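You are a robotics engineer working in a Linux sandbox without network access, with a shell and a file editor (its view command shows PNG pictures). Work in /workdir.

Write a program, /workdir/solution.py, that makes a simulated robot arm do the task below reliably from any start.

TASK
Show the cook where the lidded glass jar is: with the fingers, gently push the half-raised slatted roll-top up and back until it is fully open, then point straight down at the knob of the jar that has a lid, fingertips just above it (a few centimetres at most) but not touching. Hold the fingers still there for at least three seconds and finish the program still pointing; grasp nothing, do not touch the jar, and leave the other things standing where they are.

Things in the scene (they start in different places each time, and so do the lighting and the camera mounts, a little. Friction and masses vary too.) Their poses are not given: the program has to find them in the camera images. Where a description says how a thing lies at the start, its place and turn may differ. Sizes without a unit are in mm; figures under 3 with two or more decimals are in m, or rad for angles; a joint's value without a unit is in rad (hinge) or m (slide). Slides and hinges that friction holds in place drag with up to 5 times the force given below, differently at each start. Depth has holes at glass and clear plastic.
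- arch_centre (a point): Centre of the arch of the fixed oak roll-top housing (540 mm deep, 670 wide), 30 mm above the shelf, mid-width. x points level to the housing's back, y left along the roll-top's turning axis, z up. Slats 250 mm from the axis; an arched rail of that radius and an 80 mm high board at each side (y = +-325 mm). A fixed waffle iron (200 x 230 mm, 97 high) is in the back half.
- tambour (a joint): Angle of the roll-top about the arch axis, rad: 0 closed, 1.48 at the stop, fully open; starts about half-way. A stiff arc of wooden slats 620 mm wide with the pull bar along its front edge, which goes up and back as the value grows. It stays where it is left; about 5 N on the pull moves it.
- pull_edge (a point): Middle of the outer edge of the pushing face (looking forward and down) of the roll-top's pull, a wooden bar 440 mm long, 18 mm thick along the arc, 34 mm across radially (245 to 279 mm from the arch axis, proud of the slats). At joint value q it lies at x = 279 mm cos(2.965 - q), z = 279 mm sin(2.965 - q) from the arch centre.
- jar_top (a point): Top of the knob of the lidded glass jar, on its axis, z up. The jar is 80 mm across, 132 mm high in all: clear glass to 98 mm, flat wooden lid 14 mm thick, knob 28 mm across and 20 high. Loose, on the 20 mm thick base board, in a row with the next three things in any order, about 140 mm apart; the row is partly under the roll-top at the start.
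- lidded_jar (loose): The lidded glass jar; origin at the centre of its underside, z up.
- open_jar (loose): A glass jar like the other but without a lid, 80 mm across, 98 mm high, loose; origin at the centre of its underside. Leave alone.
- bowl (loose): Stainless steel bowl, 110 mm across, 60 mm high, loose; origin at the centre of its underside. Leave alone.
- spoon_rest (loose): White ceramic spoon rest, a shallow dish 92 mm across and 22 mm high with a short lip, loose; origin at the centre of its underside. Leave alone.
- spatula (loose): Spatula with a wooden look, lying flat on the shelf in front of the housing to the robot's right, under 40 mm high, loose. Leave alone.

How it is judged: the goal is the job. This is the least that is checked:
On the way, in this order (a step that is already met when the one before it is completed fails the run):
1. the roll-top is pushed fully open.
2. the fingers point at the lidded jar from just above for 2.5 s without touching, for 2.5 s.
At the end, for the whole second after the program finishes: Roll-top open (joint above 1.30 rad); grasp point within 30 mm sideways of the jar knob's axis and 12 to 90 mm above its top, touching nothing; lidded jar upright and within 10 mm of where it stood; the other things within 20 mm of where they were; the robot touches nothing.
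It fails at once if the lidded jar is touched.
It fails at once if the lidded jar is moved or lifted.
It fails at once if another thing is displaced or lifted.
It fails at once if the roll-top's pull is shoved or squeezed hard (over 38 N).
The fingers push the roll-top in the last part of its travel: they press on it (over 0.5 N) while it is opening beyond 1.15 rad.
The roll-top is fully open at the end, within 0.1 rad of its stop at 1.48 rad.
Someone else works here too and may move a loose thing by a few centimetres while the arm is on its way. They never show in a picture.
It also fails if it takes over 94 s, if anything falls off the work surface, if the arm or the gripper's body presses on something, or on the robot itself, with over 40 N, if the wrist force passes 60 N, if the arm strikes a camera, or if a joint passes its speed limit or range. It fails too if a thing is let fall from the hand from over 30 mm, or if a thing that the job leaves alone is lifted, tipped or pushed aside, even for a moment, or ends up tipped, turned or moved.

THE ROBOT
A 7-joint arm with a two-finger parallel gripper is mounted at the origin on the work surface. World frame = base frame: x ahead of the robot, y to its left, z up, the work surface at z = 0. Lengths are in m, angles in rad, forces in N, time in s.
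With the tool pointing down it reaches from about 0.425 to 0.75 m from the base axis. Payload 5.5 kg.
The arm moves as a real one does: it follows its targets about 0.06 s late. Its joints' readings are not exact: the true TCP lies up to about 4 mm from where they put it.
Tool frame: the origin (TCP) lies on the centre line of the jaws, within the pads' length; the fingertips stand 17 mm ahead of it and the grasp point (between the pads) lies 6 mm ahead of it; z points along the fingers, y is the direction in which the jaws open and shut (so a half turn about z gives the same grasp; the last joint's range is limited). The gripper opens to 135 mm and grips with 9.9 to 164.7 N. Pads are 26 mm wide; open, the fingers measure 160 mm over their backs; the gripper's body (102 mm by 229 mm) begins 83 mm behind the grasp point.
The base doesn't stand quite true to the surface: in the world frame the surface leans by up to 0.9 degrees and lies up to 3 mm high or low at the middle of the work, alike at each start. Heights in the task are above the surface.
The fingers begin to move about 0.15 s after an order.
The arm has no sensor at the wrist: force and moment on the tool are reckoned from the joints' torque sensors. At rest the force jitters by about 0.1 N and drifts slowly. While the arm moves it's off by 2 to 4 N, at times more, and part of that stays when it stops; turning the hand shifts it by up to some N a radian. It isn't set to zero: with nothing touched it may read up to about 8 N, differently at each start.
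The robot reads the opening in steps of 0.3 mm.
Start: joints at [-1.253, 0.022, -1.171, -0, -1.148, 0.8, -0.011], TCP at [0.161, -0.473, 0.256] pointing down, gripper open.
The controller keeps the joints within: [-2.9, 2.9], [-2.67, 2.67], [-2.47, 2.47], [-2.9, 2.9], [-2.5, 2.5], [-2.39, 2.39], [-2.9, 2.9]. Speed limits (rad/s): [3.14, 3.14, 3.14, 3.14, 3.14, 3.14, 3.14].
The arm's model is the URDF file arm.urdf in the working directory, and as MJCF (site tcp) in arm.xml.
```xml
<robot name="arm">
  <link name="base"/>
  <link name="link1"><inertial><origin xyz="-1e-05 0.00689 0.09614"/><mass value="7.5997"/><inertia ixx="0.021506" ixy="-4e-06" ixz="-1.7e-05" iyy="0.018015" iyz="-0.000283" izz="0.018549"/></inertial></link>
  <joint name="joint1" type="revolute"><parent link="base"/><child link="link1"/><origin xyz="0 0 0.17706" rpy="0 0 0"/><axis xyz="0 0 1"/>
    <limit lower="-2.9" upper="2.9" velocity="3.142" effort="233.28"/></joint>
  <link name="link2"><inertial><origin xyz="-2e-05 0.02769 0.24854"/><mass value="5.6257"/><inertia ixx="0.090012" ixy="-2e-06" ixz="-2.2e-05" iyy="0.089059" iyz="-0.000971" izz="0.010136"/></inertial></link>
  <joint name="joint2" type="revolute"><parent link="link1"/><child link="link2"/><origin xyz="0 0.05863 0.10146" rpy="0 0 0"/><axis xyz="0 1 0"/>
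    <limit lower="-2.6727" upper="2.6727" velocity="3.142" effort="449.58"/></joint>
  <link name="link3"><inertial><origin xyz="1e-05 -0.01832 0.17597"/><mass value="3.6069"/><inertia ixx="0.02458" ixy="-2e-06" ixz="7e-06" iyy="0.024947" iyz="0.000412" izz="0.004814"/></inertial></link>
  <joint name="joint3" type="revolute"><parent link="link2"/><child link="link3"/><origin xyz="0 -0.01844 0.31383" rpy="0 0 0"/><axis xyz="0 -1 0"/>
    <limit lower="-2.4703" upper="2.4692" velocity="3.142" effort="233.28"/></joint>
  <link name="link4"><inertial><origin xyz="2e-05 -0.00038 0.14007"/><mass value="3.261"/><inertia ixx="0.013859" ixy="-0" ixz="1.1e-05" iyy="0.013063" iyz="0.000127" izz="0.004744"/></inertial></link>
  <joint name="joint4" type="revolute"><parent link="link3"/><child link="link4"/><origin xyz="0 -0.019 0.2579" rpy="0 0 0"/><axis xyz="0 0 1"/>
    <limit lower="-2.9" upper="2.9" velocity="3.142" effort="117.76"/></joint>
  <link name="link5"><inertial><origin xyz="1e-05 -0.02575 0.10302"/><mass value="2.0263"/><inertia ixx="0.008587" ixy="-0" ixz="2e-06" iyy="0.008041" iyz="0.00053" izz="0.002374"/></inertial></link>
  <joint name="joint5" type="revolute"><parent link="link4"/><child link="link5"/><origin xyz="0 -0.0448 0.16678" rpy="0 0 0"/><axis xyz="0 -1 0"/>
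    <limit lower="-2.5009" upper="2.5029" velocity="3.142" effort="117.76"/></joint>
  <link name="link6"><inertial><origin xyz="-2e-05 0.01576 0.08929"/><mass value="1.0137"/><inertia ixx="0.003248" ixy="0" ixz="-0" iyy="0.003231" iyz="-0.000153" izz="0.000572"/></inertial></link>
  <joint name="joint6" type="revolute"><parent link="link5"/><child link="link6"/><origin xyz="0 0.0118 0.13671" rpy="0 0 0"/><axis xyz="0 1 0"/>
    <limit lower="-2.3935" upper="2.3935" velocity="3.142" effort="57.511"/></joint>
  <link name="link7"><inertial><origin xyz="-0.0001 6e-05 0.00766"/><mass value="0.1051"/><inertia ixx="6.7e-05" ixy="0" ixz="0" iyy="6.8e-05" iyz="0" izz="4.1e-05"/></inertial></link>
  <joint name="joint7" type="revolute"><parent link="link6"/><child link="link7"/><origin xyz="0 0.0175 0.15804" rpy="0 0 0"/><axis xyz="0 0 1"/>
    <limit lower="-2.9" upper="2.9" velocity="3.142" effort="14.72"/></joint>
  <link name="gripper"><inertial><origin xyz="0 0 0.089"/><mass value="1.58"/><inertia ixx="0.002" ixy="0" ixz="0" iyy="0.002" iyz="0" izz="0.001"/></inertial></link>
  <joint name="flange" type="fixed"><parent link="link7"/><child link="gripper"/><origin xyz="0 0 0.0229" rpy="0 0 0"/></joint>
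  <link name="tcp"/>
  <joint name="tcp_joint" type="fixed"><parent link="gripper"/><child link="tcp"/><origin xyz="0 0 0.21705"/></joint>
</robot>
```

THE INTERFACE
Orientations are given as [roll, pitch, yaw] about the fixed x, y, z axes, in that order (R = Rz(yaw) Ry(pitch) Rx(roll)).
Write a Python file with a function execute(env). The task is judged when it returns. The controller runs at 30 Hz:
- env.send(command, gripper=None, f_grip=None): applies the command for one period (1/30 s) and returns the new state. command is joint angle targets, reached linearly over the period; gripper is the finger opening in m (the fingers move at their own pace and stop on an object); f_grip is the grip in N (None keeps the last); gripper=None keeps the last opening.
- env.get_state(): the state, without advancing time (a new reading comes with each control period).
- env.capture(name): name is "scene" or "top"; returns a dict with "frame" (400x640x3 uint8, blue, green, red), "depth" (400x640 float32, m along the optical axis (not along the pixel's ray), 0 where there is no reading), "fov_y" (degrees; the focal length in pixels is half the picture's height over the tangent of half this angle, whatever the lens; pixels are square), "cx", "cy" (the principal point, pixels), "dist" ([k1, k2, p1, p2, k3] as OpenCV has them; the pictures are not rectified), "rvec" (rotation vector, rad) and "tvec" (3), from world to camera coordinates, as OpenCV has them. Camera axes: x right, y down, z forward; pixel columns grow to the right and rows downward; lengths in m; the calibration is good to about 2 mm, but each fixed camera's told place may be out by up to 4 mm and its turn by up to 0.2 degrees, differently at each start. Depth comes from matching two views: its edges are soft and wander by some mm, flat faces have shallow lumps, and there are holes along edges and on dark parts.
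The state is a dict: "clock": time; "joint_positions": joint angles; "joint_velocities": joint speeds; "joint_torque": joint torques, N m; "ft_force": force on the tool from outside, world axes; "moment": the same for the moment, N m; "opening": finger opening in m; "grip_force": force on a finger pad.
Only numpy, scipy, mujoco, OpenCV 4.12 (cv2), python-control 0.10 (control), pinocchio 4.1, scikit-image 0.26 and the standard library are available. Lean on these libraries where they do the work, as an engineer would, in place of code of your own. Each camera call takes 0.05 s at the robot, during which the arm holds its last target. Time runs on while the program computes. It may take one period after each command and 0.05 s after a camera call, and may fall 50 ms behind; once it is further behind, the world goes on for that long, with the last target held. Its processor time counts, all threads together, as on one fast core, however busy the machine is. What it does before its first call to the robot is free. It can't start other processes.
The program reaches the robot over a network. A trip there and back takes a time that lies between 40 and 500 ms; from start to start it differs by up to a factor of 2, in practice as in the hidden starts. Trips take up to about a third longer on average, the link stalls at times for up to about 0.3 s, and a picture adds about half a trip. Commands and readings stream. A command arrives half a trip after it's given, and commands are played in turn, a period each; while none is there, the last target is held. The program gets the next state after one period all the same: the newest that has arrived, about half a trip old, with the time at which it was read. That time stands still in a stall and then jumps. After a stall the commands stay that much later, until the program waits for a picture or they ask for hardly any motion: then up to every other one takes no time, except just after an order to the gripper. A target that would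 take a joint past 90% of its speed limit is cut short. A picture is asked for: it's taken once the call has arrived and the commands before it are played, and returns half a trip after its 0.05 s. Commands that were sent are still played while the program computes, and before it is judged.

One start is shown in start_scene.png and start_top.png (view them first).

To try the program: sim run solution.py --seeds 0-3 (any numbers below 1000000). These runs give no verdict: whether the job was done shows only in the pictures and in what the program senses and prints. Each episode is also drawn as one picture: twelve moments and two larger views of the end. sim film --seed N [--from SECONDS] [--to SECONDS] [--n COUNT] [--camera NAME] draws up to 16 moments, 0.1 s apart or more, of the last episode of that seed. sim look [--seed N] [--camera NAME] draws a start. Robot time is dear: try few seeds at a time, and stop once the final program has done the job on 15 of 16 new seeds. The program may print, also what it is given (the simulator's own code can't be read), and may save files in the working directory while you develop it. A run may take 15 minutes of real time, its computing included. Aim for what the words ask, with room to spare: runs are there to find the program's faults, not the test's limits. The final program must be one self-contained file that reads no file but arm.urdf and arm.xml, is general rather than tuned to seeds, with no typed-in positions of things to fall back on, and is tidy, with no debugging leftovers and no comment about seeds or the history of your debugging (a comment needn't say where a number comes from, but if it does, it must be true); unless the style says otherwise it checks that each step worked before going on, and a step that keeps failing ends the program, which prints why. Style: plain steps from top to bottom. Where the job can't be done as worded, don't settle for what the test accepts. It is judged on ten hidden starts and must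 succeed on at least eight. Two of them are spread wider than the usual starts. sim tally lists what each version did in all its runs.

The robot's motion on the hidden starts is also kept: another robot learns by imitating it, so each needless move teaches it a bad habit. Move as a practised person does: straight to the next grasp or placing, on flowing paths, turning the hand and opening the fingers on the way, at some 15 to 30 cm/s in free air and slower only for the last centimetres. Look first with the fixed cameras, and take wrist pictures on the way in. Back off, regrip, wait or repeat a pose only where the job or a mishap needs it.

View /workdir/start_scene.png

View /workdir/start_top.png

```bash
cd /workdir; ls -la; cat arm.xml; sim --help; sim run --help; sim look --help; sim film --help; nproc
```

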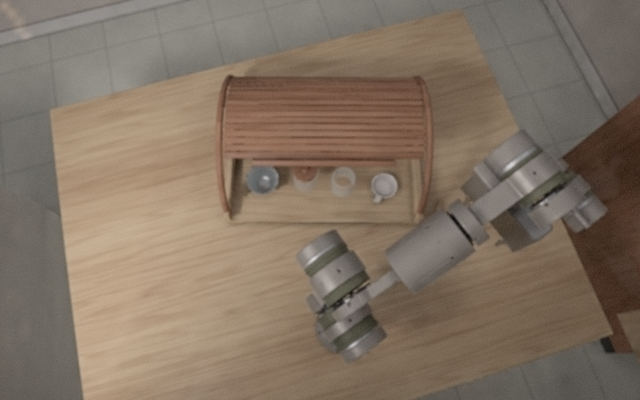

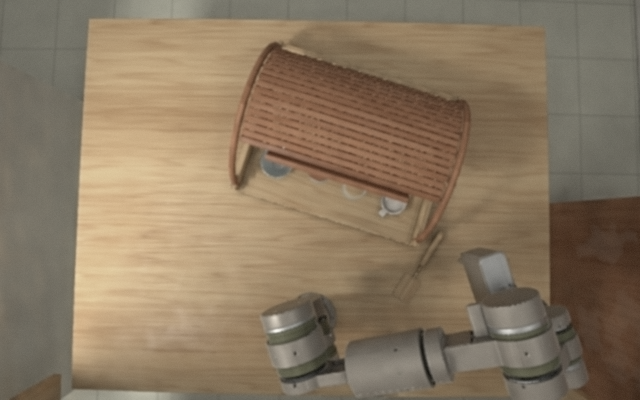

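```text
total 632
drwxr-xr-x  3 agent agent   4096 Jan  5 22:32 .
drwxr-xr-x 23 root  root    4096 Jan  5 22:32 ..
-rw-r--r--  1 agent agent   3487 Jan  1  1970 arm.urdf
-rw-r--r--  1 agent agent   2418 Jan  1  1970 arm.xml
drwxr-xr-x  2 agent agent   4096 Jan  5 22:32 pics
-rw-r--r--  1 agent agent 318043 Jan  1  1970 start_scene.png
-rw-r--r--  1 agent agent 303243 Jan  1  1970 start_top.png
<mujoco model="arm">
  <compiler angle="radian" eulerseq="XYZ"/>
  <worldbody>
    <body name="link1" pos="0 0 0.17706" euler="0 0 0">
      <joint name="joint1" axis="0 0 1" range="-2.9 2.9" armature="1.71"/>
      <inertial pos="-1e-05 0.00689 0.09614" mass="7.5997" fullinertia="0.021506 0.018015 0.018549 -4e-06 -1.7e-05 -0.000283"/>
      <body name="link2" pos="0 0.05863 0.10146" euler="0 0 0">
        <joint name="joint2" axis="0 1 0" range="-2.6727 2.6727" armature="3.37"/>
        <inertial pos="-2e-05 0.02769 0.24854" mass="5.6257" fullinertia="0.090012 0.089059 0.010136 -2e-06 -2.2e-05 -0.000971"/>
        <body name="link3" pos="0 -0.01844 0.31383" euler="0 0 0">
          <joint name="joint3" axis="0 -1 0" range="-2.4703 2.4692" armature="1.45"/>
          <inertial pos="1e-05 -0.01832 0.17597" mass="3.6069" fullinertia="0.02458 0.024947 0.004814 -2e-06 7e-06 0.000412"/>
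          <body name="link4" pos="0 -0.019 0.2579" euler="0 0 0">
            <joint name="joint4" axis="0 0 1" range="-2.9 2.9" armature="2.5"/>
            <inertial pos="2e-05 -0.00038 0.14007" mass="3.261" fullinertia="0.013859 0.013063 0.004744 -0 1.1e-05 0.000127"/>
            <body name="link5" pos="0 -0.0448 0.16678" euler="0 0 0">
              <joint name="joint5" axis="0 -1 0" range="-2.5009 2.5029" armature="1.46"/>
              <inertial pos="1e-05 -0.02575 0.10302" mass="2.0263" fullinertia="0.008587 0.008041 0.002374 -0 2e-06 0.00053"/>
              <body name="link6" pos="0 0.0118 0.13671" euler="0 0 0">
                <joint name="joint6" axis="0 1 0" range="-2.3935 2.3935" armature="0.541"/>
                <inertial pos="-2e-05 0.01576 0.08929" mass="1.0137" fullinertia="0.003248 0.003231 0.000572 0 -0 -0.000153"/>
                <body name="link7" pos="0 0.0175 0.15804" euler="0 0 0">
                  <joint name="joint7" axis="0 0 1" range="-2.9 2.9" armature="0.133"/>
                  <inertial pos="-0.0001 6e-05 0.00766" mass="0.1051" fullinertia="6.7e-05 6.8e-05 4.1e-05 0 0 0"/>
                  <body name="gripper" pos="0 0 0.0229" euler="0 0 0">
                    <inertial pos="0 0 0.089" mass="1.58" diaginertia="0.002 0.002 0.001"/>
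                    <site name="tcp" pos="0 0 0.21705"/>
                  </body>
                </body>
              </body>
            </body>
          </body>
        </body>
      </body>
    </body>
  </worldbody>
</mujoco>usage: sim [-h] {run,look,film,tally} ...

positional arguments:
  {run,look,film,tally}

options:
  -h, --help            show this help message and exit
usage: sim run [-h] [--seeds SEEDS] [--film] program

positional arguments:
  program

options:
  -h, --help     show this help message and exit
  --seeds SEEDS
  --film
usage: sim look [-h] [--seed SEED] [--camera CAMERA]

options:
  -h, --help       show this help message and exit
  --seed SEED
  --camera CAMERA
usage: sim film [-h] [--seed SEED] [--from START] [--to STOP] [--n N]
                [--camera CAMERA]

options:
  -h, --help       show this help message and exit
  --seed SEED
  --from START
  --to STOP
  --n N
  --camera CAMERA
4
```

```bash
cd /workdir; mkdir -p data; cat > grab.py <<'E'
import pickle, time, os, numpy as np
def execute(env):
    d={'state':env.get_state()}
    for n in ('scene','top'):
        d[n]=[]
        for i in range(2):
            d[n].append(env.capture(n)); print(n, env.get_state()['clock'])
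    k=len(os.listdir('data'))
    fn='data/g_%d_%d.pkl'%(int(time.time()*1000)%10**8,os.getpid())
    pickle.dump(d,open(fn,'wb')); print(fn)
    for n in ('scene','top'):
        print({k:v for k,v in d[n][0].items() if k not in('frame','depth')})
    print(d['state'])
E
sim run grab.py --seeds 0-5; ls data pics
```

```text
seed 0: ran (4.33 s)
  peaks (forces smoothed over 0.04 s; joint_speed as a share of its limit): {'wrist_N': 0.05, 'joint_speed': 0.0}
  printed:
    scene 0.5167
    scene 1.2833
    top 2.025
    top 2.7917
    data/g_88367087_913.pkl
    {'fov_y': 46.19935156150801, 'cx': 311.15248197434835, 'cy': 192.792176102944, 'dist': array([-0.03731744,  0.        ,  0.        ,  0.        ,  0.        ]), 'rvec': array([ 1.75809028, -2.35251871,  0.37303686]), 'tvec': array([0.09523499, 0.42366194, 1.54083447])}
    {'fov_y': 52.34959618461905, 'cx': 322.7066738132492, 'cy': 197.8033757678038, 'dist': array([-0.03771367,  0.        ,  0.        ,  0.        ,  0.        ]), 'rvec': array([ 2.18878733, -2.20137943,  0.07008162]), 'tvec': array([-0.03175248,  0.4279333 ,  1.41456804])}
    {'clock': 0.0, 'joint_positions': array([-1.25340754e+00,  2.29765456e-02, -1.17156696e+00,  7.10713667e-05,
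           -1.14814565e+00,  8.00189095e-01, -1.13930839e-02]), 'joint_velocities': array([-8.37861832e-04, -2.73812104e-04, -7.49806464e-04,  1.22772017e-05,
            7.07959832e-04,  1.57625142e-03,  7.01177032e-05]), 'joint_torque': array([-6.17698049e-01, -5.35325589e+01,  4.06190849e+01, -3.01299298e+00,
            4.39717084e+00, -1.37909542e-01, -2.66073156e-02]), 'ft_force': array([ 1.65914334,  1.09909573, -1.70767675]), 'moment': array([ 0.18681886, -0.36698484, -0.05499525]), 'grip_force': 0.0, 'opening': 0.135051}
seed 1: ran (3.21 s)
  peaks (forces smoothed over 0.04 s; joint_speed as a share of its limit): {'wrist_N': 0.05, 'joint_speed': 0.0}
  printed:
    scene 0.3333
    scene 0.8167
    top 1.2917
    top 1.7667
    data/g_88366361_914.pkl
    {'fov_y': 46.19935156150801, 'cx': 311.15248197434835, 'cy': 192.792176102944, 'dist': array([-0.03731744,  0.        ,  0.        ,  0.        ,  0.        ]), 'rvec': array([ 1.83585357, -2.27958706,  0.36478074]), 'tvec': array([0.07916765, 0.43000087, 1.50062241])}
    {'fov_y': 52.34959618461905, 'cx': 322.7066738132492, 'cy': 197.8033757678038, 'dist': array([-0.03771367,  0.        ,  0.        ,  0.        ,  0.        ]), 'rvec': array([ 2.16711951, -2.21118032,  0.07663092]), 'tvec': array([-0.01273477,  0.4271435 ,  1.4345169 ])}
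    {'clock': 0.0, 'joint_positions': array([-1.25340319e+00,  2.29805325e-02, -1.17157303e+00,  6.67410054e-05,
           -1.14814442e+00,  8.00200603e-01, -1.14016828e-02]), 'joint_velocities': array([-7.30976027e-04, -2.36042752e-06,  6.44726467e-04,  6.44608387e-04,
            7.99711328e-04,  1.02143065e-03,  2.79526479e-04]), 'joint_torque': array([  0.8603281 , -53.27469287,  39.52777665,  -1.68961741,
             3.36310392,   0.54155897,   0.06584811]), 'ft_force': array([-0.41367975, -2.53778301, -0.48054877]), 'moment': array([-9.96246406e-02, -7.86370297e-05,  4.50311168e-02]), 'grip_force': 0.0, 'opening': 0.135051}
seed 2: ran (3.47 s)
  peaks (forces smoothed over 0.04 s; joint_speed as a share of its limit): {'wrist_N': 0.05, 'joint_speed': 0.0}
  printed:
    scene 0.375
    scene 0.925
    top 1.4583
    top 2.0083
    data/g_88366655_917.pkl
    {'fov_y': 46.19935156150801, 'cx': 311.15248197434835, 'cy': 192.792176102944, 'dist': array([-0.03731744,  0.        ,  0.        ,  0.        ,  0.        ]), 'rvec': array([ 1.66486699, -2.4144042 ,  0.37820569]), 'tvec': array([0.12075797, 0.43618008, 1.52268049])}
    {'fov_y': 52.34959618461905, 'cx': 322.7066738132492, 'cy': 197.8033757678038, 'dist': array([-0.03771367,  0.        ,  0.        ,  0.        ,  0.        ]), 'rvec': array([ 2.22056402, -2.18540277,  0.0980782 ]), 'tvec': array([-0.04302208,  0.42963627,  1.438361  ])}
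    {'clock': 0.0, 'joint_positions': array([-1.25339733e+00,  2.29806814e-02, -1.17157023e+00,  7.06656787e-05,
           -1.14814915e+00,  8.00204093e-01, -1.13987835e-02]), 'joint_velocities': array([ 3.48716837e-04,  2.89273694e-04,  2.93576823e-04, -5.20597193e-04,
            7.09479791e-04,  6.48473983e-04,  5.35830138e-05]), 'joint_torque': array([ 2.97494900e-01, -5.35887931e+01,  4.05754964e+01, -1.95775429e+00,
            4.28945534e+00, -2.87008150e-02,  1.70476754e-02]), 'ft_force': array([-0.14273322,  0.2579776 , -1.86200647]), 'moment': array([-0.04123452,  0.13816303,  0.01887588]), 'grip_force': 0.0, 'opening': 0.135051}
seed 3: ran (4.36 s)
  peaks (forces smoothed over 0.04 s; joint_speed as a share of its limit): {'wrist_N': 0.05, 'joint_speed': 0.0}
  printed:
    scene 0.525
    scene 1.3083
    top 2.0583
    top 2.8167
    data/g_88366764_920.pkl
    {'fov_y': 46.19935156150801, 'cx': 311.15248197434835, 'cy': 192.792176102944, 'dist': array([-0.03731744,  0.        ,  0.        ,  0.        ,  0.        ]), 'rvec': array([ 1.75257301, -2.3558487 ,  0.37409643]), 'tvec': array([0.09038482, 0.44113122, 1.52342476])}
    {'fov_y': 52.34959618461905, 'cx': 322.7066738132492, 'cy': 197.8033757678038, 'dist': array([-0.03771367,  0.        ,  0.        ,  0.        ,  0.        ]), 'rvec': array([ 2.22635027, -2.17526845,  0.03253474]), 'tvec': array([-0.01497816,  0.40443609,  1.45078383])}
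    {'clock': 0.0, 'joint_positions': array([-1.25340155e+00,  2.29798986e-02, -1.17157457e+00,  7.01712848e-05,
           -1.14813856e+00,  8.00198310e-01, -1.13974117e-02]), 'joint_velocities': array([-3.28210105e-05,  4.33532362e-04, -2.88704315e-04, -3.50412575e-04,
            3.55356353e-04,  2.18696886e-05, -4.17364978e-05]), 'joint_torque': array([-2.53617054e-01, -5.16931476e+01,  3.88396526e+01, -2.49420629e+00,
            4.12497976e+00, -1.97302605e-01, -1.58906404e-02]), 'ft_force': array([0.97177765, 0.98286841, 2.01814365]), 'moment': array([ 0.14367151, -0.0558642 , -0.05050332]), 'grip_force': 0.0, 'opening': 0.135051}
seed 4: ran (3.42 s)
  peaks (forces smoothed over 0.04 s; joint_speed as a share of its limit): {'wrist_N': 0.05, 'joint_speed': 0.0}
  printed:
    scene 0.3667
    scene 0.9
    top 1.4333
    top 1.9583
    data/g_88371338_1620.pkl
    {'fov_y': 46.19935156150801, 'cx': 311.15248197434835, 'cy': 192.792176102944, 'dist': array([-0.03731744,  0.        ,  0.        ,  0.        ,  0.        ]), 'rvec': array([ 1.74223727, -2.37318307,  0.36013642]), 'tvec': array([0.11825865, 0.41224655, 1.52939926])}
    {'fov_y': 52.34959618461905, 'cx': 322.7066738132492, 'cy': 197.8033757678038, 'dist': array([-0.03771367,  0.        ,  0.        ,  0.        ,  0.        ]), 'rvec': array([ 2.19510196, -2.16679603,  0.06558513]), 'tvec': array([-0.01871255,  0.43257468,  1.43756182])}
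    {'clock': 0.0, 'joint_positions': array([-1.25340216e+00,  2.29807157e-02, -1.17157146e+00,  7.36596074e-05,
           -1.14814351e+00,  8.00198014e-01, -1.14068524e-02]), 'joint_velocities': array([-3.18260663e-04, -2.95681483e-04, -4.80024145e-04,  1.84663045e-04,
            6.35692104e-04,  3.20191400e-04, -4.36316547e-05]), 'joint_torque': array([ 2.34002569e+00, -5.30372211e+01,  3.99160078e+01, -3.70873845e-01,
            4.07999278e+00,  4.40555155e-02, -1.82336805e-01]), 'ft_force': array([-3.5376146 , -1.19353276, -0.55409745]), 'moment': array([-0.15363691,  0.55769179, -0.15977152]), 'grip_force': 0.0, 'opening': 0.135051}
seed 5: ran (3.91 s)
  peaks (forces smoothed over 0.04 s; joint_speed as a share of its limit): {'wrist_N': 0.05, 'joint_speed': 0.0}
  printed:
    scene 0.4583
    scene 1.1083
    top 1.7583
    top 2.4083
    data/g_88371313_1623.pkl
    {'fov_y': 46.19935156150801, 'cx': 311.15248197434835, 'cy': 192.792176102944, 'dist': array([-0.03731744,  0.        ,  0.        ,  0.        ,  0.        ]), 'rvec': array([ 1.81627757, -2.29288748,  0.39103936]), 'tvec': array([0.07227598, 0.45720265, 1.51753125])}
    {'fov_y': 52.34959618461905, 'cx': 322.7066738132492, 'cy': 197.8033757678038, 'dist': array([-0.03771367,  0.        ,  0.        ,  0.        ,  0.        ]), 'rvec': array([ 2.18870159, -2.22005594,  0.08063976]), 'tvec': array([-0.02675192,  0.41581021,  1.43075096])}
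    {'clock': 0.0, 'joint_positions': array([-1.25340122e+00,  2.29761027e-02, -1.17157259e+00,  6.35369809e-05,
           -1.14814269e+00,  8.00192547e-01, -1.14081700e-02]), 'joint_velocities': array([-4.65440134e-04, -6.19017441e-04,  7.78123079e-05,  8.82795802e-07,
            6.77543124e-04, -4.55268699e-04, -4.67418009e-04]), 'joint_torque': array([ 7.46654057e-01, -5.29671202e+01,  3.96427240e+01, -1.68452797e+00,
            3.68723427e+00,  3.19067853e-01,  5.13089819e-02]), 'ft_force': array([-0.6178181 , -0.97645189, -0.5052583 ]), 'moment': array([-0.22022634,  0.13234994,  0.02065229]), 'grip_force': 0.0, 'opening': 0.135051}
6 run
data:
g_88366361_914.pkl
g_88366655_917.pkl
g_88366764_920.pkl
g_88367087_913.pkl
g_88371313_1623.pkl
g_88371338_1620.pkl

pics:
```

```bash
cd /workdir/data; mv g_88367087_913.pkl s0.pkl; mv g_88366361_914.pkl s1.pkl; mv g_88366655_917.pkl s2.pkl; mv g_88366764_920.pkl s3.pkl; mv g_88371338_1620.pkl s4.pkl; mv g_88371313_1623.pkl s5.pkl; cd ..
cat > util.py <<'E'
import pickle, numpy as np, cv2
def cloud(c):
    h,w=c['depth'].shape
    f=h/2/np.tan(np.radians(c['fov_y'])/2)
    K=np.array([[f,0,c['cx']],[0,f,c['cy']],[0,0,1]])
    uv=np.stack(np.meshgrid(np.arange(w),np.arange(h)),-1).reshape(-1,1,2).astype(np.float32)
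    n=cv2.undistortPoints(uv,K,c['dist']).reshape(h,w,2)
    P=np.dstack([n,np.ones((h,w))])*c['depth'][...,None]
    R=cv2.Rodrigues(np.array(c['rvec']))[0]
    return (P-c['tvec'])@R, -R.T@c['tvec']
E
cat > v.py <<'E'
from util import *
rows=[]
for s in range(6):
    d=pickle.load(open(f'data/s{s}.pkl','rb')); r=[]
    for n in('scene','top'):
        c=d[n][0];P,o=cloud(c);print(n,o)
        z=cv2.applyColorMap(np.clip(P[...,2]/.32*255,0,255).astype(np.uint8),cv2.COLORMAP_TURBO);z[c['depth']==0]=0
        r+= [c['frame'][20:290,150:510],z[20:290,150:510]]
    rows.append(np.hstack(r))
cv2.imwrite('a.png',np.vstack(rows))
E
python3 v.py
```

View /workdir/a.png

```text
scene [-0.03524889  0.11858258  1.5960657 ]
top [ 0.34546326 -0.02523432  1.43706515]
scene [-0.03356085  0.09643993  1.5596823 ]
top [ 0.33058032 -0.01532665  1.45977198]
scene [-0.01538093  0.12307909  1.58366865]
top [0.34027626 0.00259706 1.46271183]
scene [-0.01680017  0.1071913   1.58487127]
top [ 0.35354741 -0.01432045  1.46402383]
scene [-0.01902907  0.13287199  1.58271203]
top [ 0.33125451 -0.02812215  1.46408149]
scene [-0.02995922  0.1050607   1.5827899 ]
top [ 0.33943773 -0.00286539  1.45101204]
```

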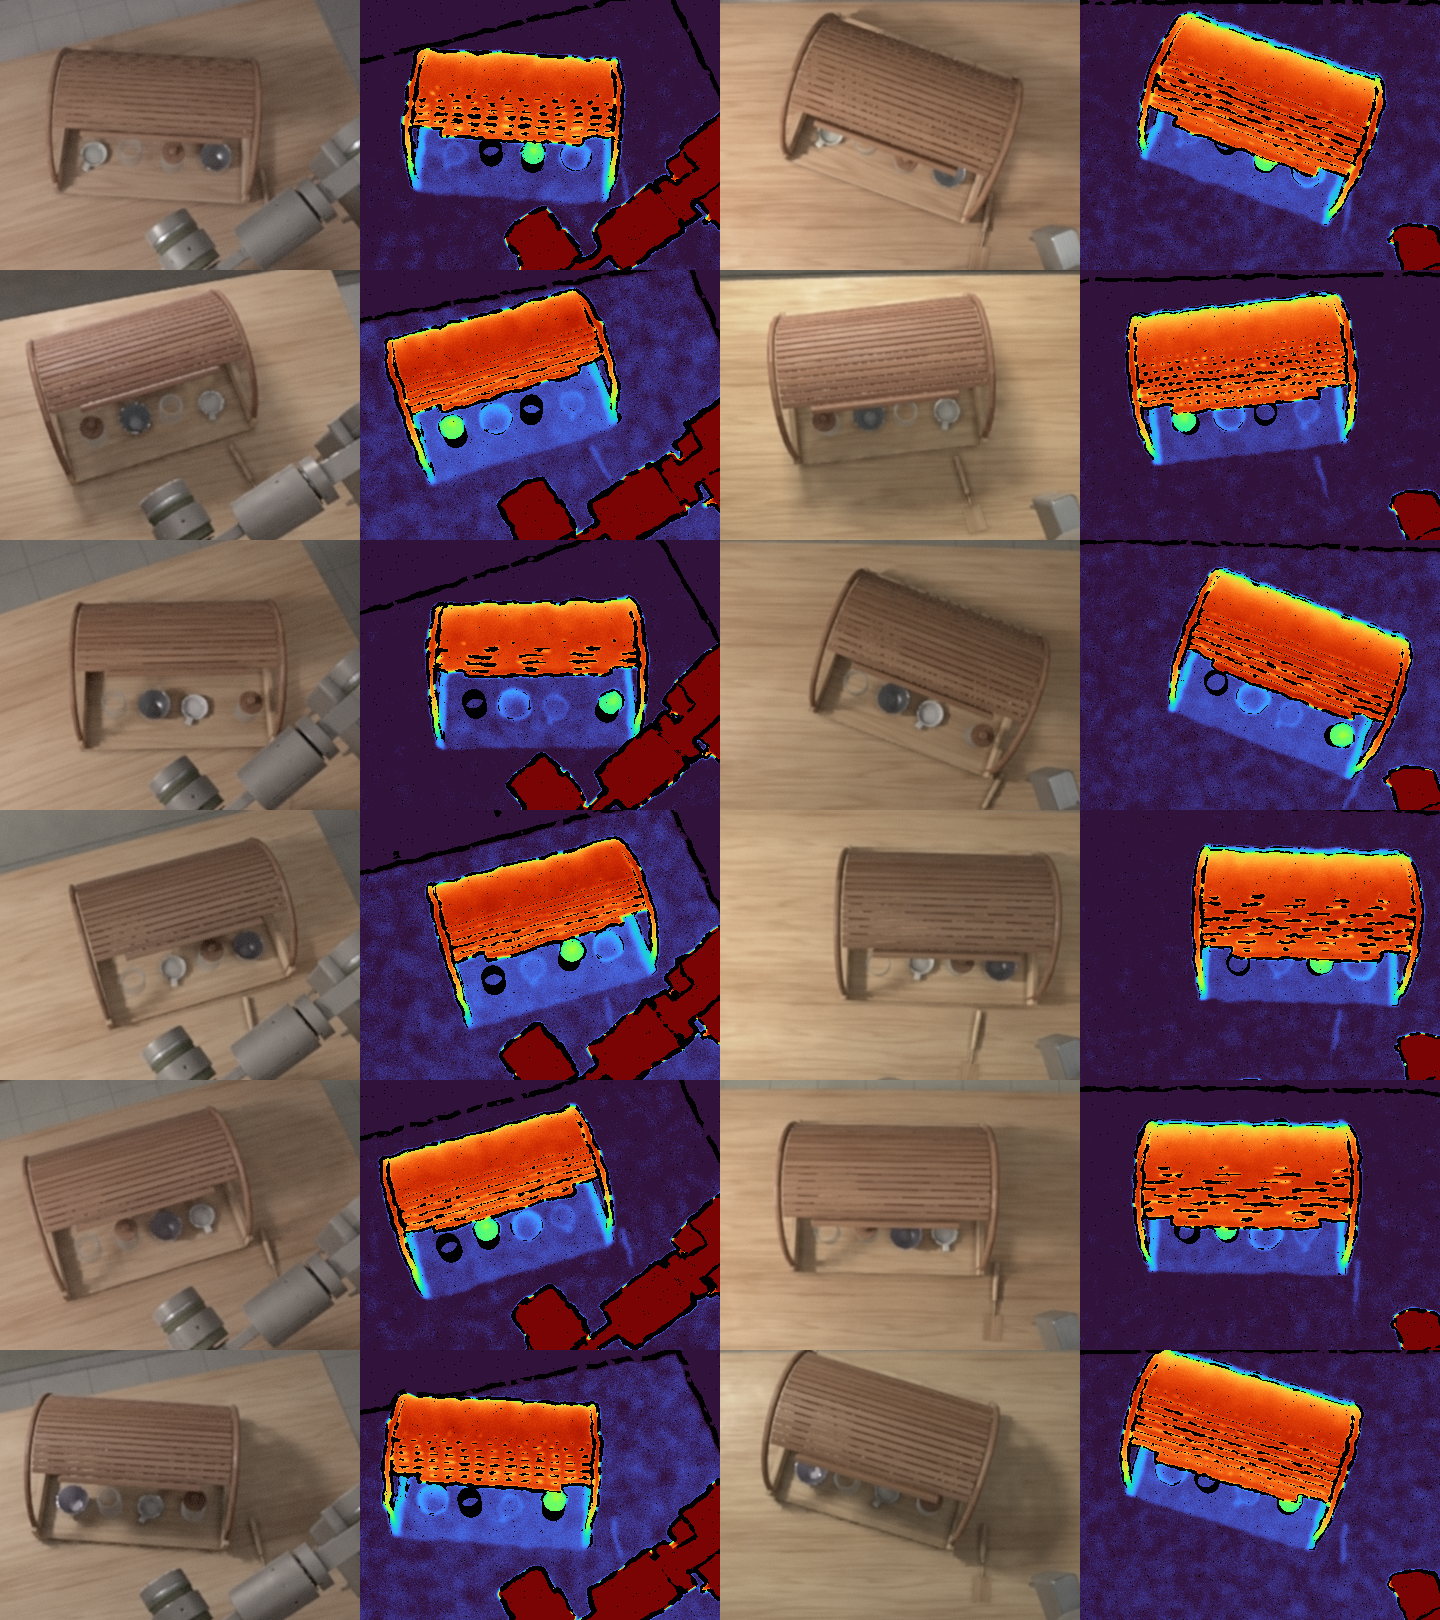

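```bash
cd /workdir; python3 -c "import matplotlib; print(matplotlib.__version__)"; cat > v2.py <<'E'
from util import *
from scipy.optimize import least_squares
from scipy import ndimage as ndi
np.set_printoptions(precision=4,suppress=True)
rows=[]
for s in range(6):
    d=pickle.load(open(f'data/s{s}.pkl','rb')); r=[]
    im=np.zeros((330,1500,3),np.uint8)
    for n,col in(('scene',(0,255,255)),('top',(255,128,0))):
        c=d[n][0];P,o=cloud(c);ok=c['depth']>0
        T=P[ok&(abs(P[...,2])<.02)][::10]
        pl=least_squares(lambda p:T[:,:2]@p[:2]+p[2]-T[:,2],[0,0,0],loss='cauchy',f_scale=.002).x
        nz=np.array([-pl[0],-pl[1],1]);nz/=np.linalg.norm(nz);ex=np.array([1,0,pl[0]]);ex/=np.linalg.norm(ex)
        R=np.c_[ex,np.cross(nz,ex),nz];Q=(P-[0,0,pl[2]])@R
        m=ok&(Q[...,2]>.17)&(Q[...,2]<.32)
        l,k=ndi.label(ndi.binary_closing(m,iterations=2));m&=l==np.argmax(np.bincount(l.ravel())[1:])+1
        A=Q[m];(cx,cy),(w,h),a=cv2.minAreaRect(A[:,:2].astype(np.float32))
        a=np.radians(a+(90 if w>h else 0));a=(a+np.pi/2)%np.pi-np.pi/2
        def res(p):
            return np.hypot(A[:,0]*np.cos(p[1])+A[:,1]*np.sin(p[1])-p[0],A[:,2]-.03)-p[2]
        p=least_squares(res,[cx*np.cos(a)+cy*np.sin(a),a,.255],loss='cauchy',f_scale=.002).x
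        u=np.array([np.cos(p[1]),np.sin(p[1]),0]);v=np.array([-u[1],u[0],0])
        y=np.percentile(A@v,[.5,99.5])
        print(s,n,pl,p,y.mean().round(4),np.diff(y),'centre',p[0]*u+y.mean()*v)
        L=np.c_[Q[ok]@u-p[0],Q[ok]@v-y.mean(),Q[ok][:,2]-.03]
        J=L[(abs(L[:,1])<.28)&(L[:,0]<0)&(L[:,0]>-.25)&(L[:,2]>.09)&(L[:,2]<.13)];print('   jar',np.median(J,0),len(J),J[:,2].max())
        B=L[(abs(L[:,1])<.2)&(abs(L[:,0])<.3)]
        for x,_,z in B:
            cv2.circle(im,(int(300+x*1000),int(290-z*1000)),0,col)
            if x<0 and x>-.25 and z>.18: cv2.circle(im,(int(1350+x*3000),int(320-(z-.18)*3000)),0,col)
    for rr in(.245,.279):cv2.circle(im,(1350,320+540),int(rr*3000),(0,0,255))
    rows.append(im)
cv2.imwrite('a.png',np.vstack(rows))
E
python3 v2.py
```

View /workdir/a.png

```text
3.11.2
0 scene [-0.0108 -0.0016  0.0026] [ 0.6116 -0.3565  0.2526] 0.1617 [0.6653] centre [ 0.6296 -0.0619  0.    ]
   jar [-0.1477 -0.0726  0.1036] 355 0.12973285702012327
0 top [-0.007  -0.0028  0.0065] [ 0.6197 -0.3528  0.2512] 0.1623 [0.6646] centre [ 0.6376 -0.0618  0.    ]
   jar [-0.1592 -0.0681  0.1037] 180 0.12861087334583007
1 scene [-0.0059 -0.0014  0.0118] [0.674  0.0981 0.2482] -0.0602 [0.6577] centre [0.6766 0.0061 0.    ]
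   jar [-0.1452  0.2069  0.1029] 395 0.12896682425232514
1 top [-0.0077 -0.0006  0.0018] [0.6759 0.1004 0.2514] -0.0579 [0.6663] centre [0.6783 0.0102 0.    ]
   jar [-0.1466  0.206   0.1013] 324 0.12877053880165457
2 scene [-0.0059 -0.0007 -0.0026] [ 0.6003 -0.3432  0.2539] 0.0603 [0.6618] centre [ 0.5856 -0.1453  0.    ]
   jar [-0.154  -0.2424  0.1027] 369 0.12873343224521172
2 top [-0.0041 -0.0042  0.0075] [ 0.61   -0.3464  0.2501] 0.0589 [0.663] centre [ 0.5938 -0.1517  0.    ]
   jar [-0.1513 -0.236   0.1009] 383 0.12839599979350322
3 scene [-0.0058 -0.0046  0.0108] [0.6315 0.0095 0.2489] -0.1657 [0.6612] centre [ 0.633  -0.1597  0.    ]
   jar [-0.1502 -0.0637  0.1035] 373 0.12974902701546515
3 top [-0.0067 -0.0062  0.0029] [ 0.6289 -0.005   0.2532] -0.1601 [0.6604] centre [ 0.6281 -0.1633  0.    ]
   jar [-0.1492 -0.0629  0.1051] 225 0.12947670785693222
4 scene [-0.0081 -0.0026  0.0036] [0.653  0.0036 0.2506] 0.0082 [0.6646] centre [0.653  0.0105 0.    ]
   jar [-0.1348  0.0721  0.1049] 397 0.12832286198184825
4 top [-0.0076 -0.0048  0.0016] [ 0.6482 -0.0083  0.2529] 0.0111 [0.6594] centre [0.6483 0.0057 0.    ]
   jar [-0.1432  0.0707  0.1023] 171 0.12813566042929586
5 scene [-0.0077 -0.0046  0.012 ] [ 0.6582 -0.3022  0.2498] 0.2092 [0.6623] centre [0.6906 0.0038 0.    ]
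   jar [-0.147  -0.2086  0.1031] 337 0.12532514499096786
5 top [-0.0065 -0.0034  0.008 ] [ 0.6604 -0.3054  0.2503] 0.2104 [0.663] centre [0.6932 0.0021 0.    ]
   jar [-0.1568 -0.2096  0.1008] 176 0.12888776532190271
```

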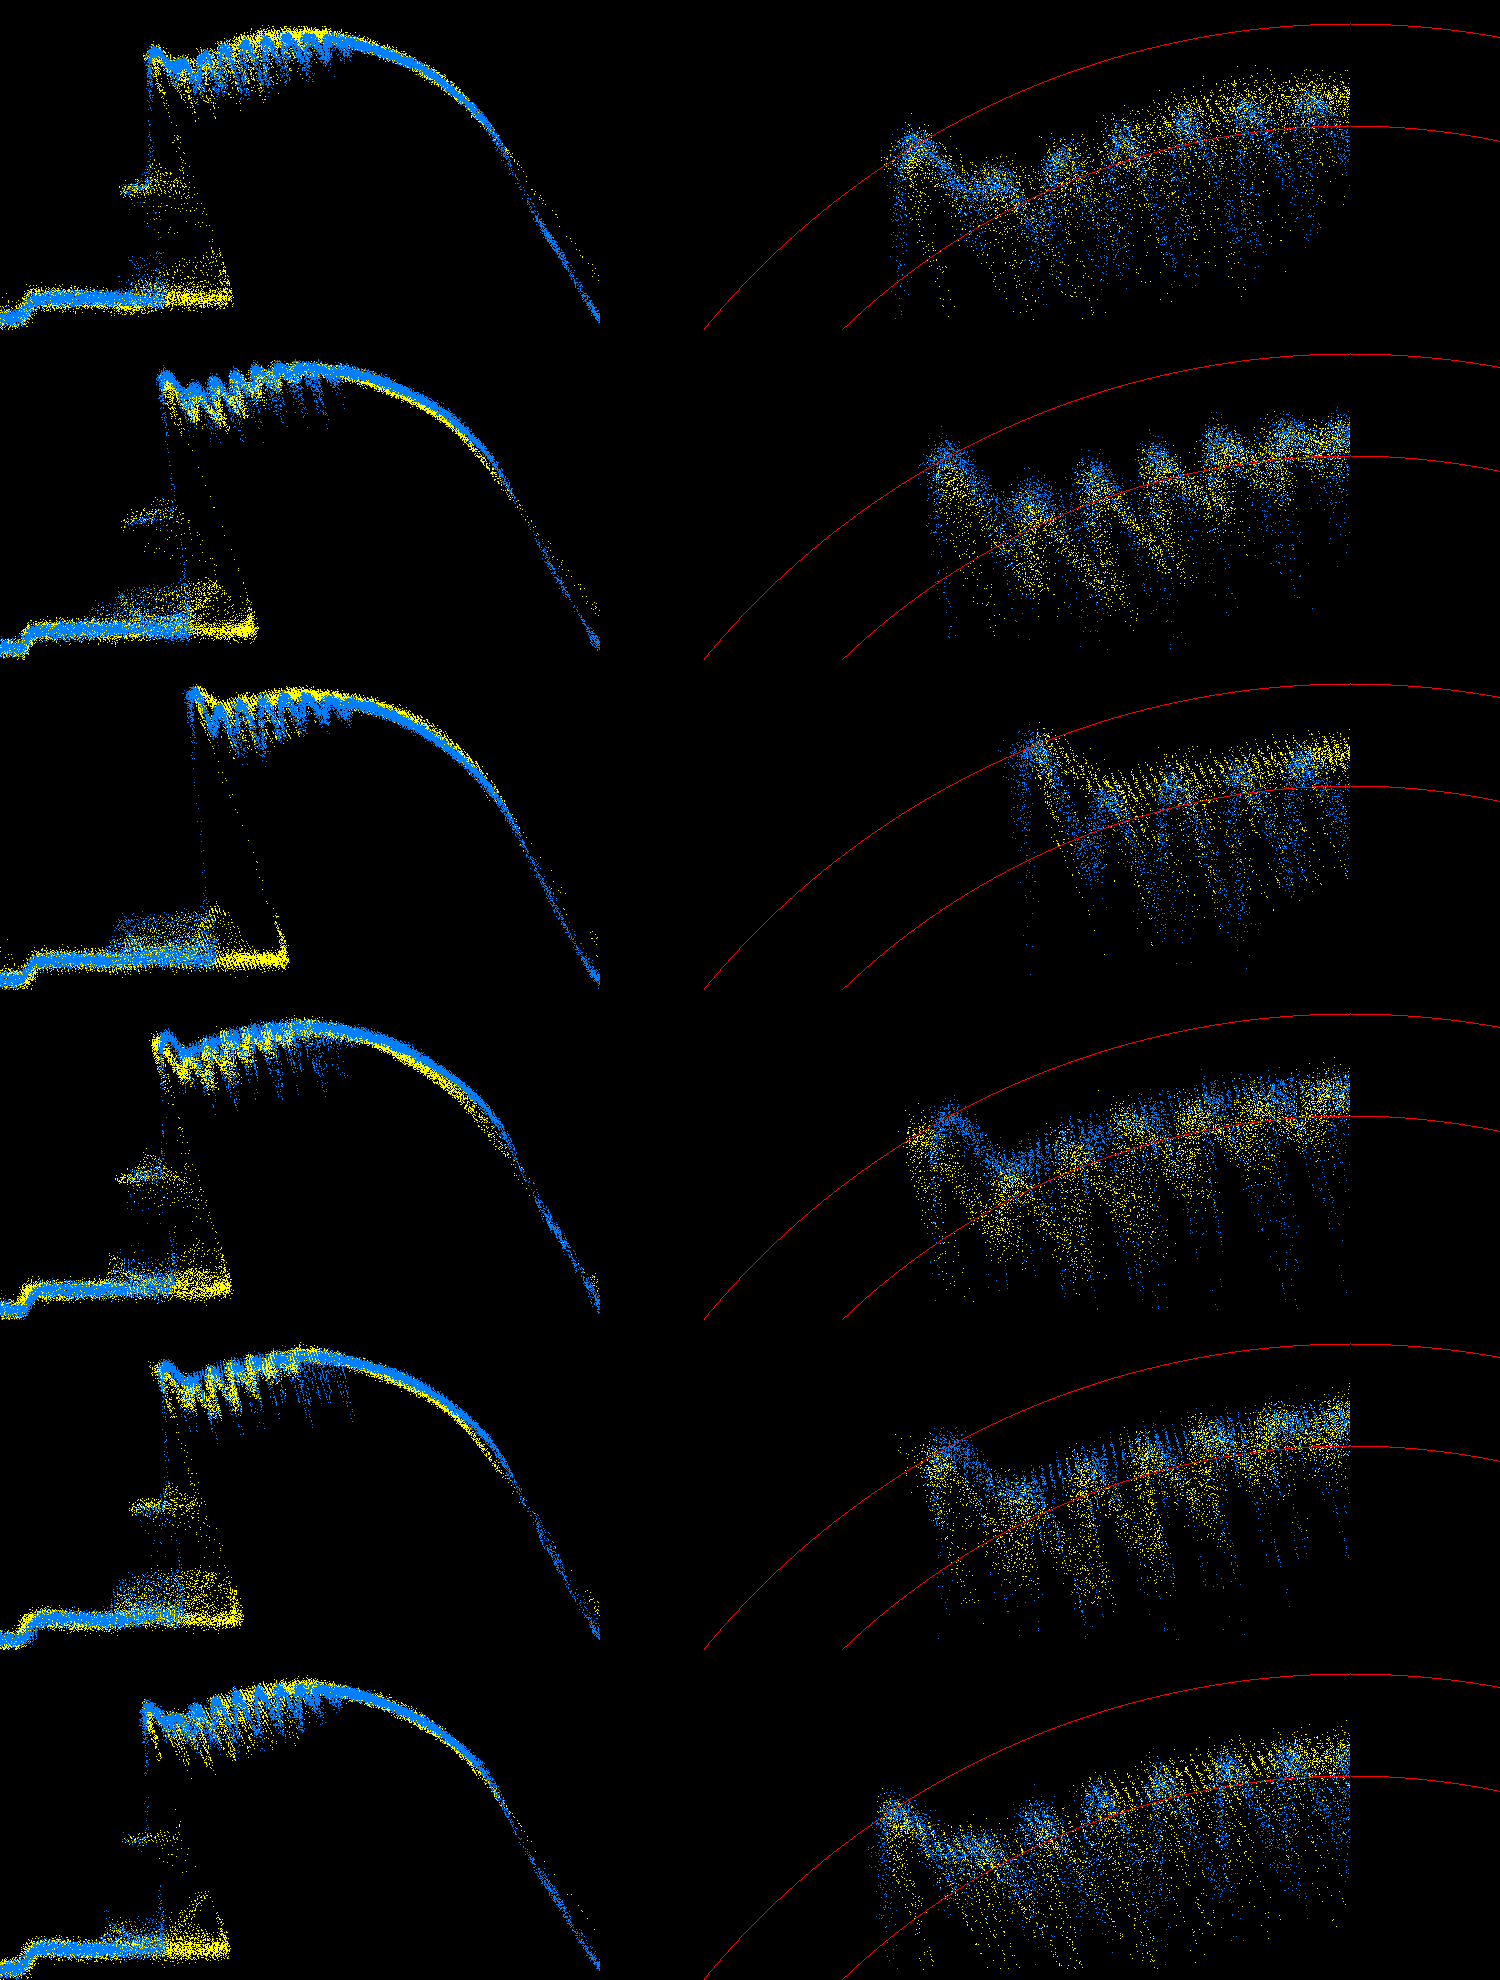

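```bash
cd /workdir; sim look --seed 2 --camera x; sim film --seed 2 --n 1; ls pics; cat > v3.py <<'E'
from util import *
import matplotlib; matplotlib.use('Agg'); import matplotlib.pyplot as plt, mujoco
m=mujoco.MjModel.from_xml_path('arm.xml');D=mujoco.MjData(m)
fig,ax=plt.subplots(2,1,figsize=(12,14))
for s in (1,2,4):
  d=pickle.load(open(f'data/s{s}.pkl','rb'));D.qpos[:]=d['state']['joint_positions'];mujoco.mj_kinematics(m,D)
  R=D.xmat[1].reshape(3,3)
  for n in('scene','top'):
    c=d[n][0];P,o=cloud(c);P=P[c['depth']>0]@R;P=P[(abs(P[:,1])<.17)&(P[:,2]>.2)]
    ax[0].scatter(P[:,0],P[:,1],c=P[:,2],s=1,vmin=.2,vmax=.9,cmap='turbo');ax[1].scatter(P[:,0],P[:,2],c=P[:,1],s=1,vmin=-.15,vmax=.15,cmap='turbo')
X=np.vstack([D.xpos,D.site_xpos])@R;ax[0].plot(X[:,0],X[:,1],'k.-');ax[1].plot(X[:,0],X[:,2],'k.-')
for a in ax:a.set_aspect(1);a.grid()
plt.tight_layout();plt.savefig('a.png',dpi=80)
E
python3 v3.py
```

View /workdir/a.png

```text
picture: /workdir/pics/part_0_2.png
part_0_2.png
refused: cameras: scene, top
```

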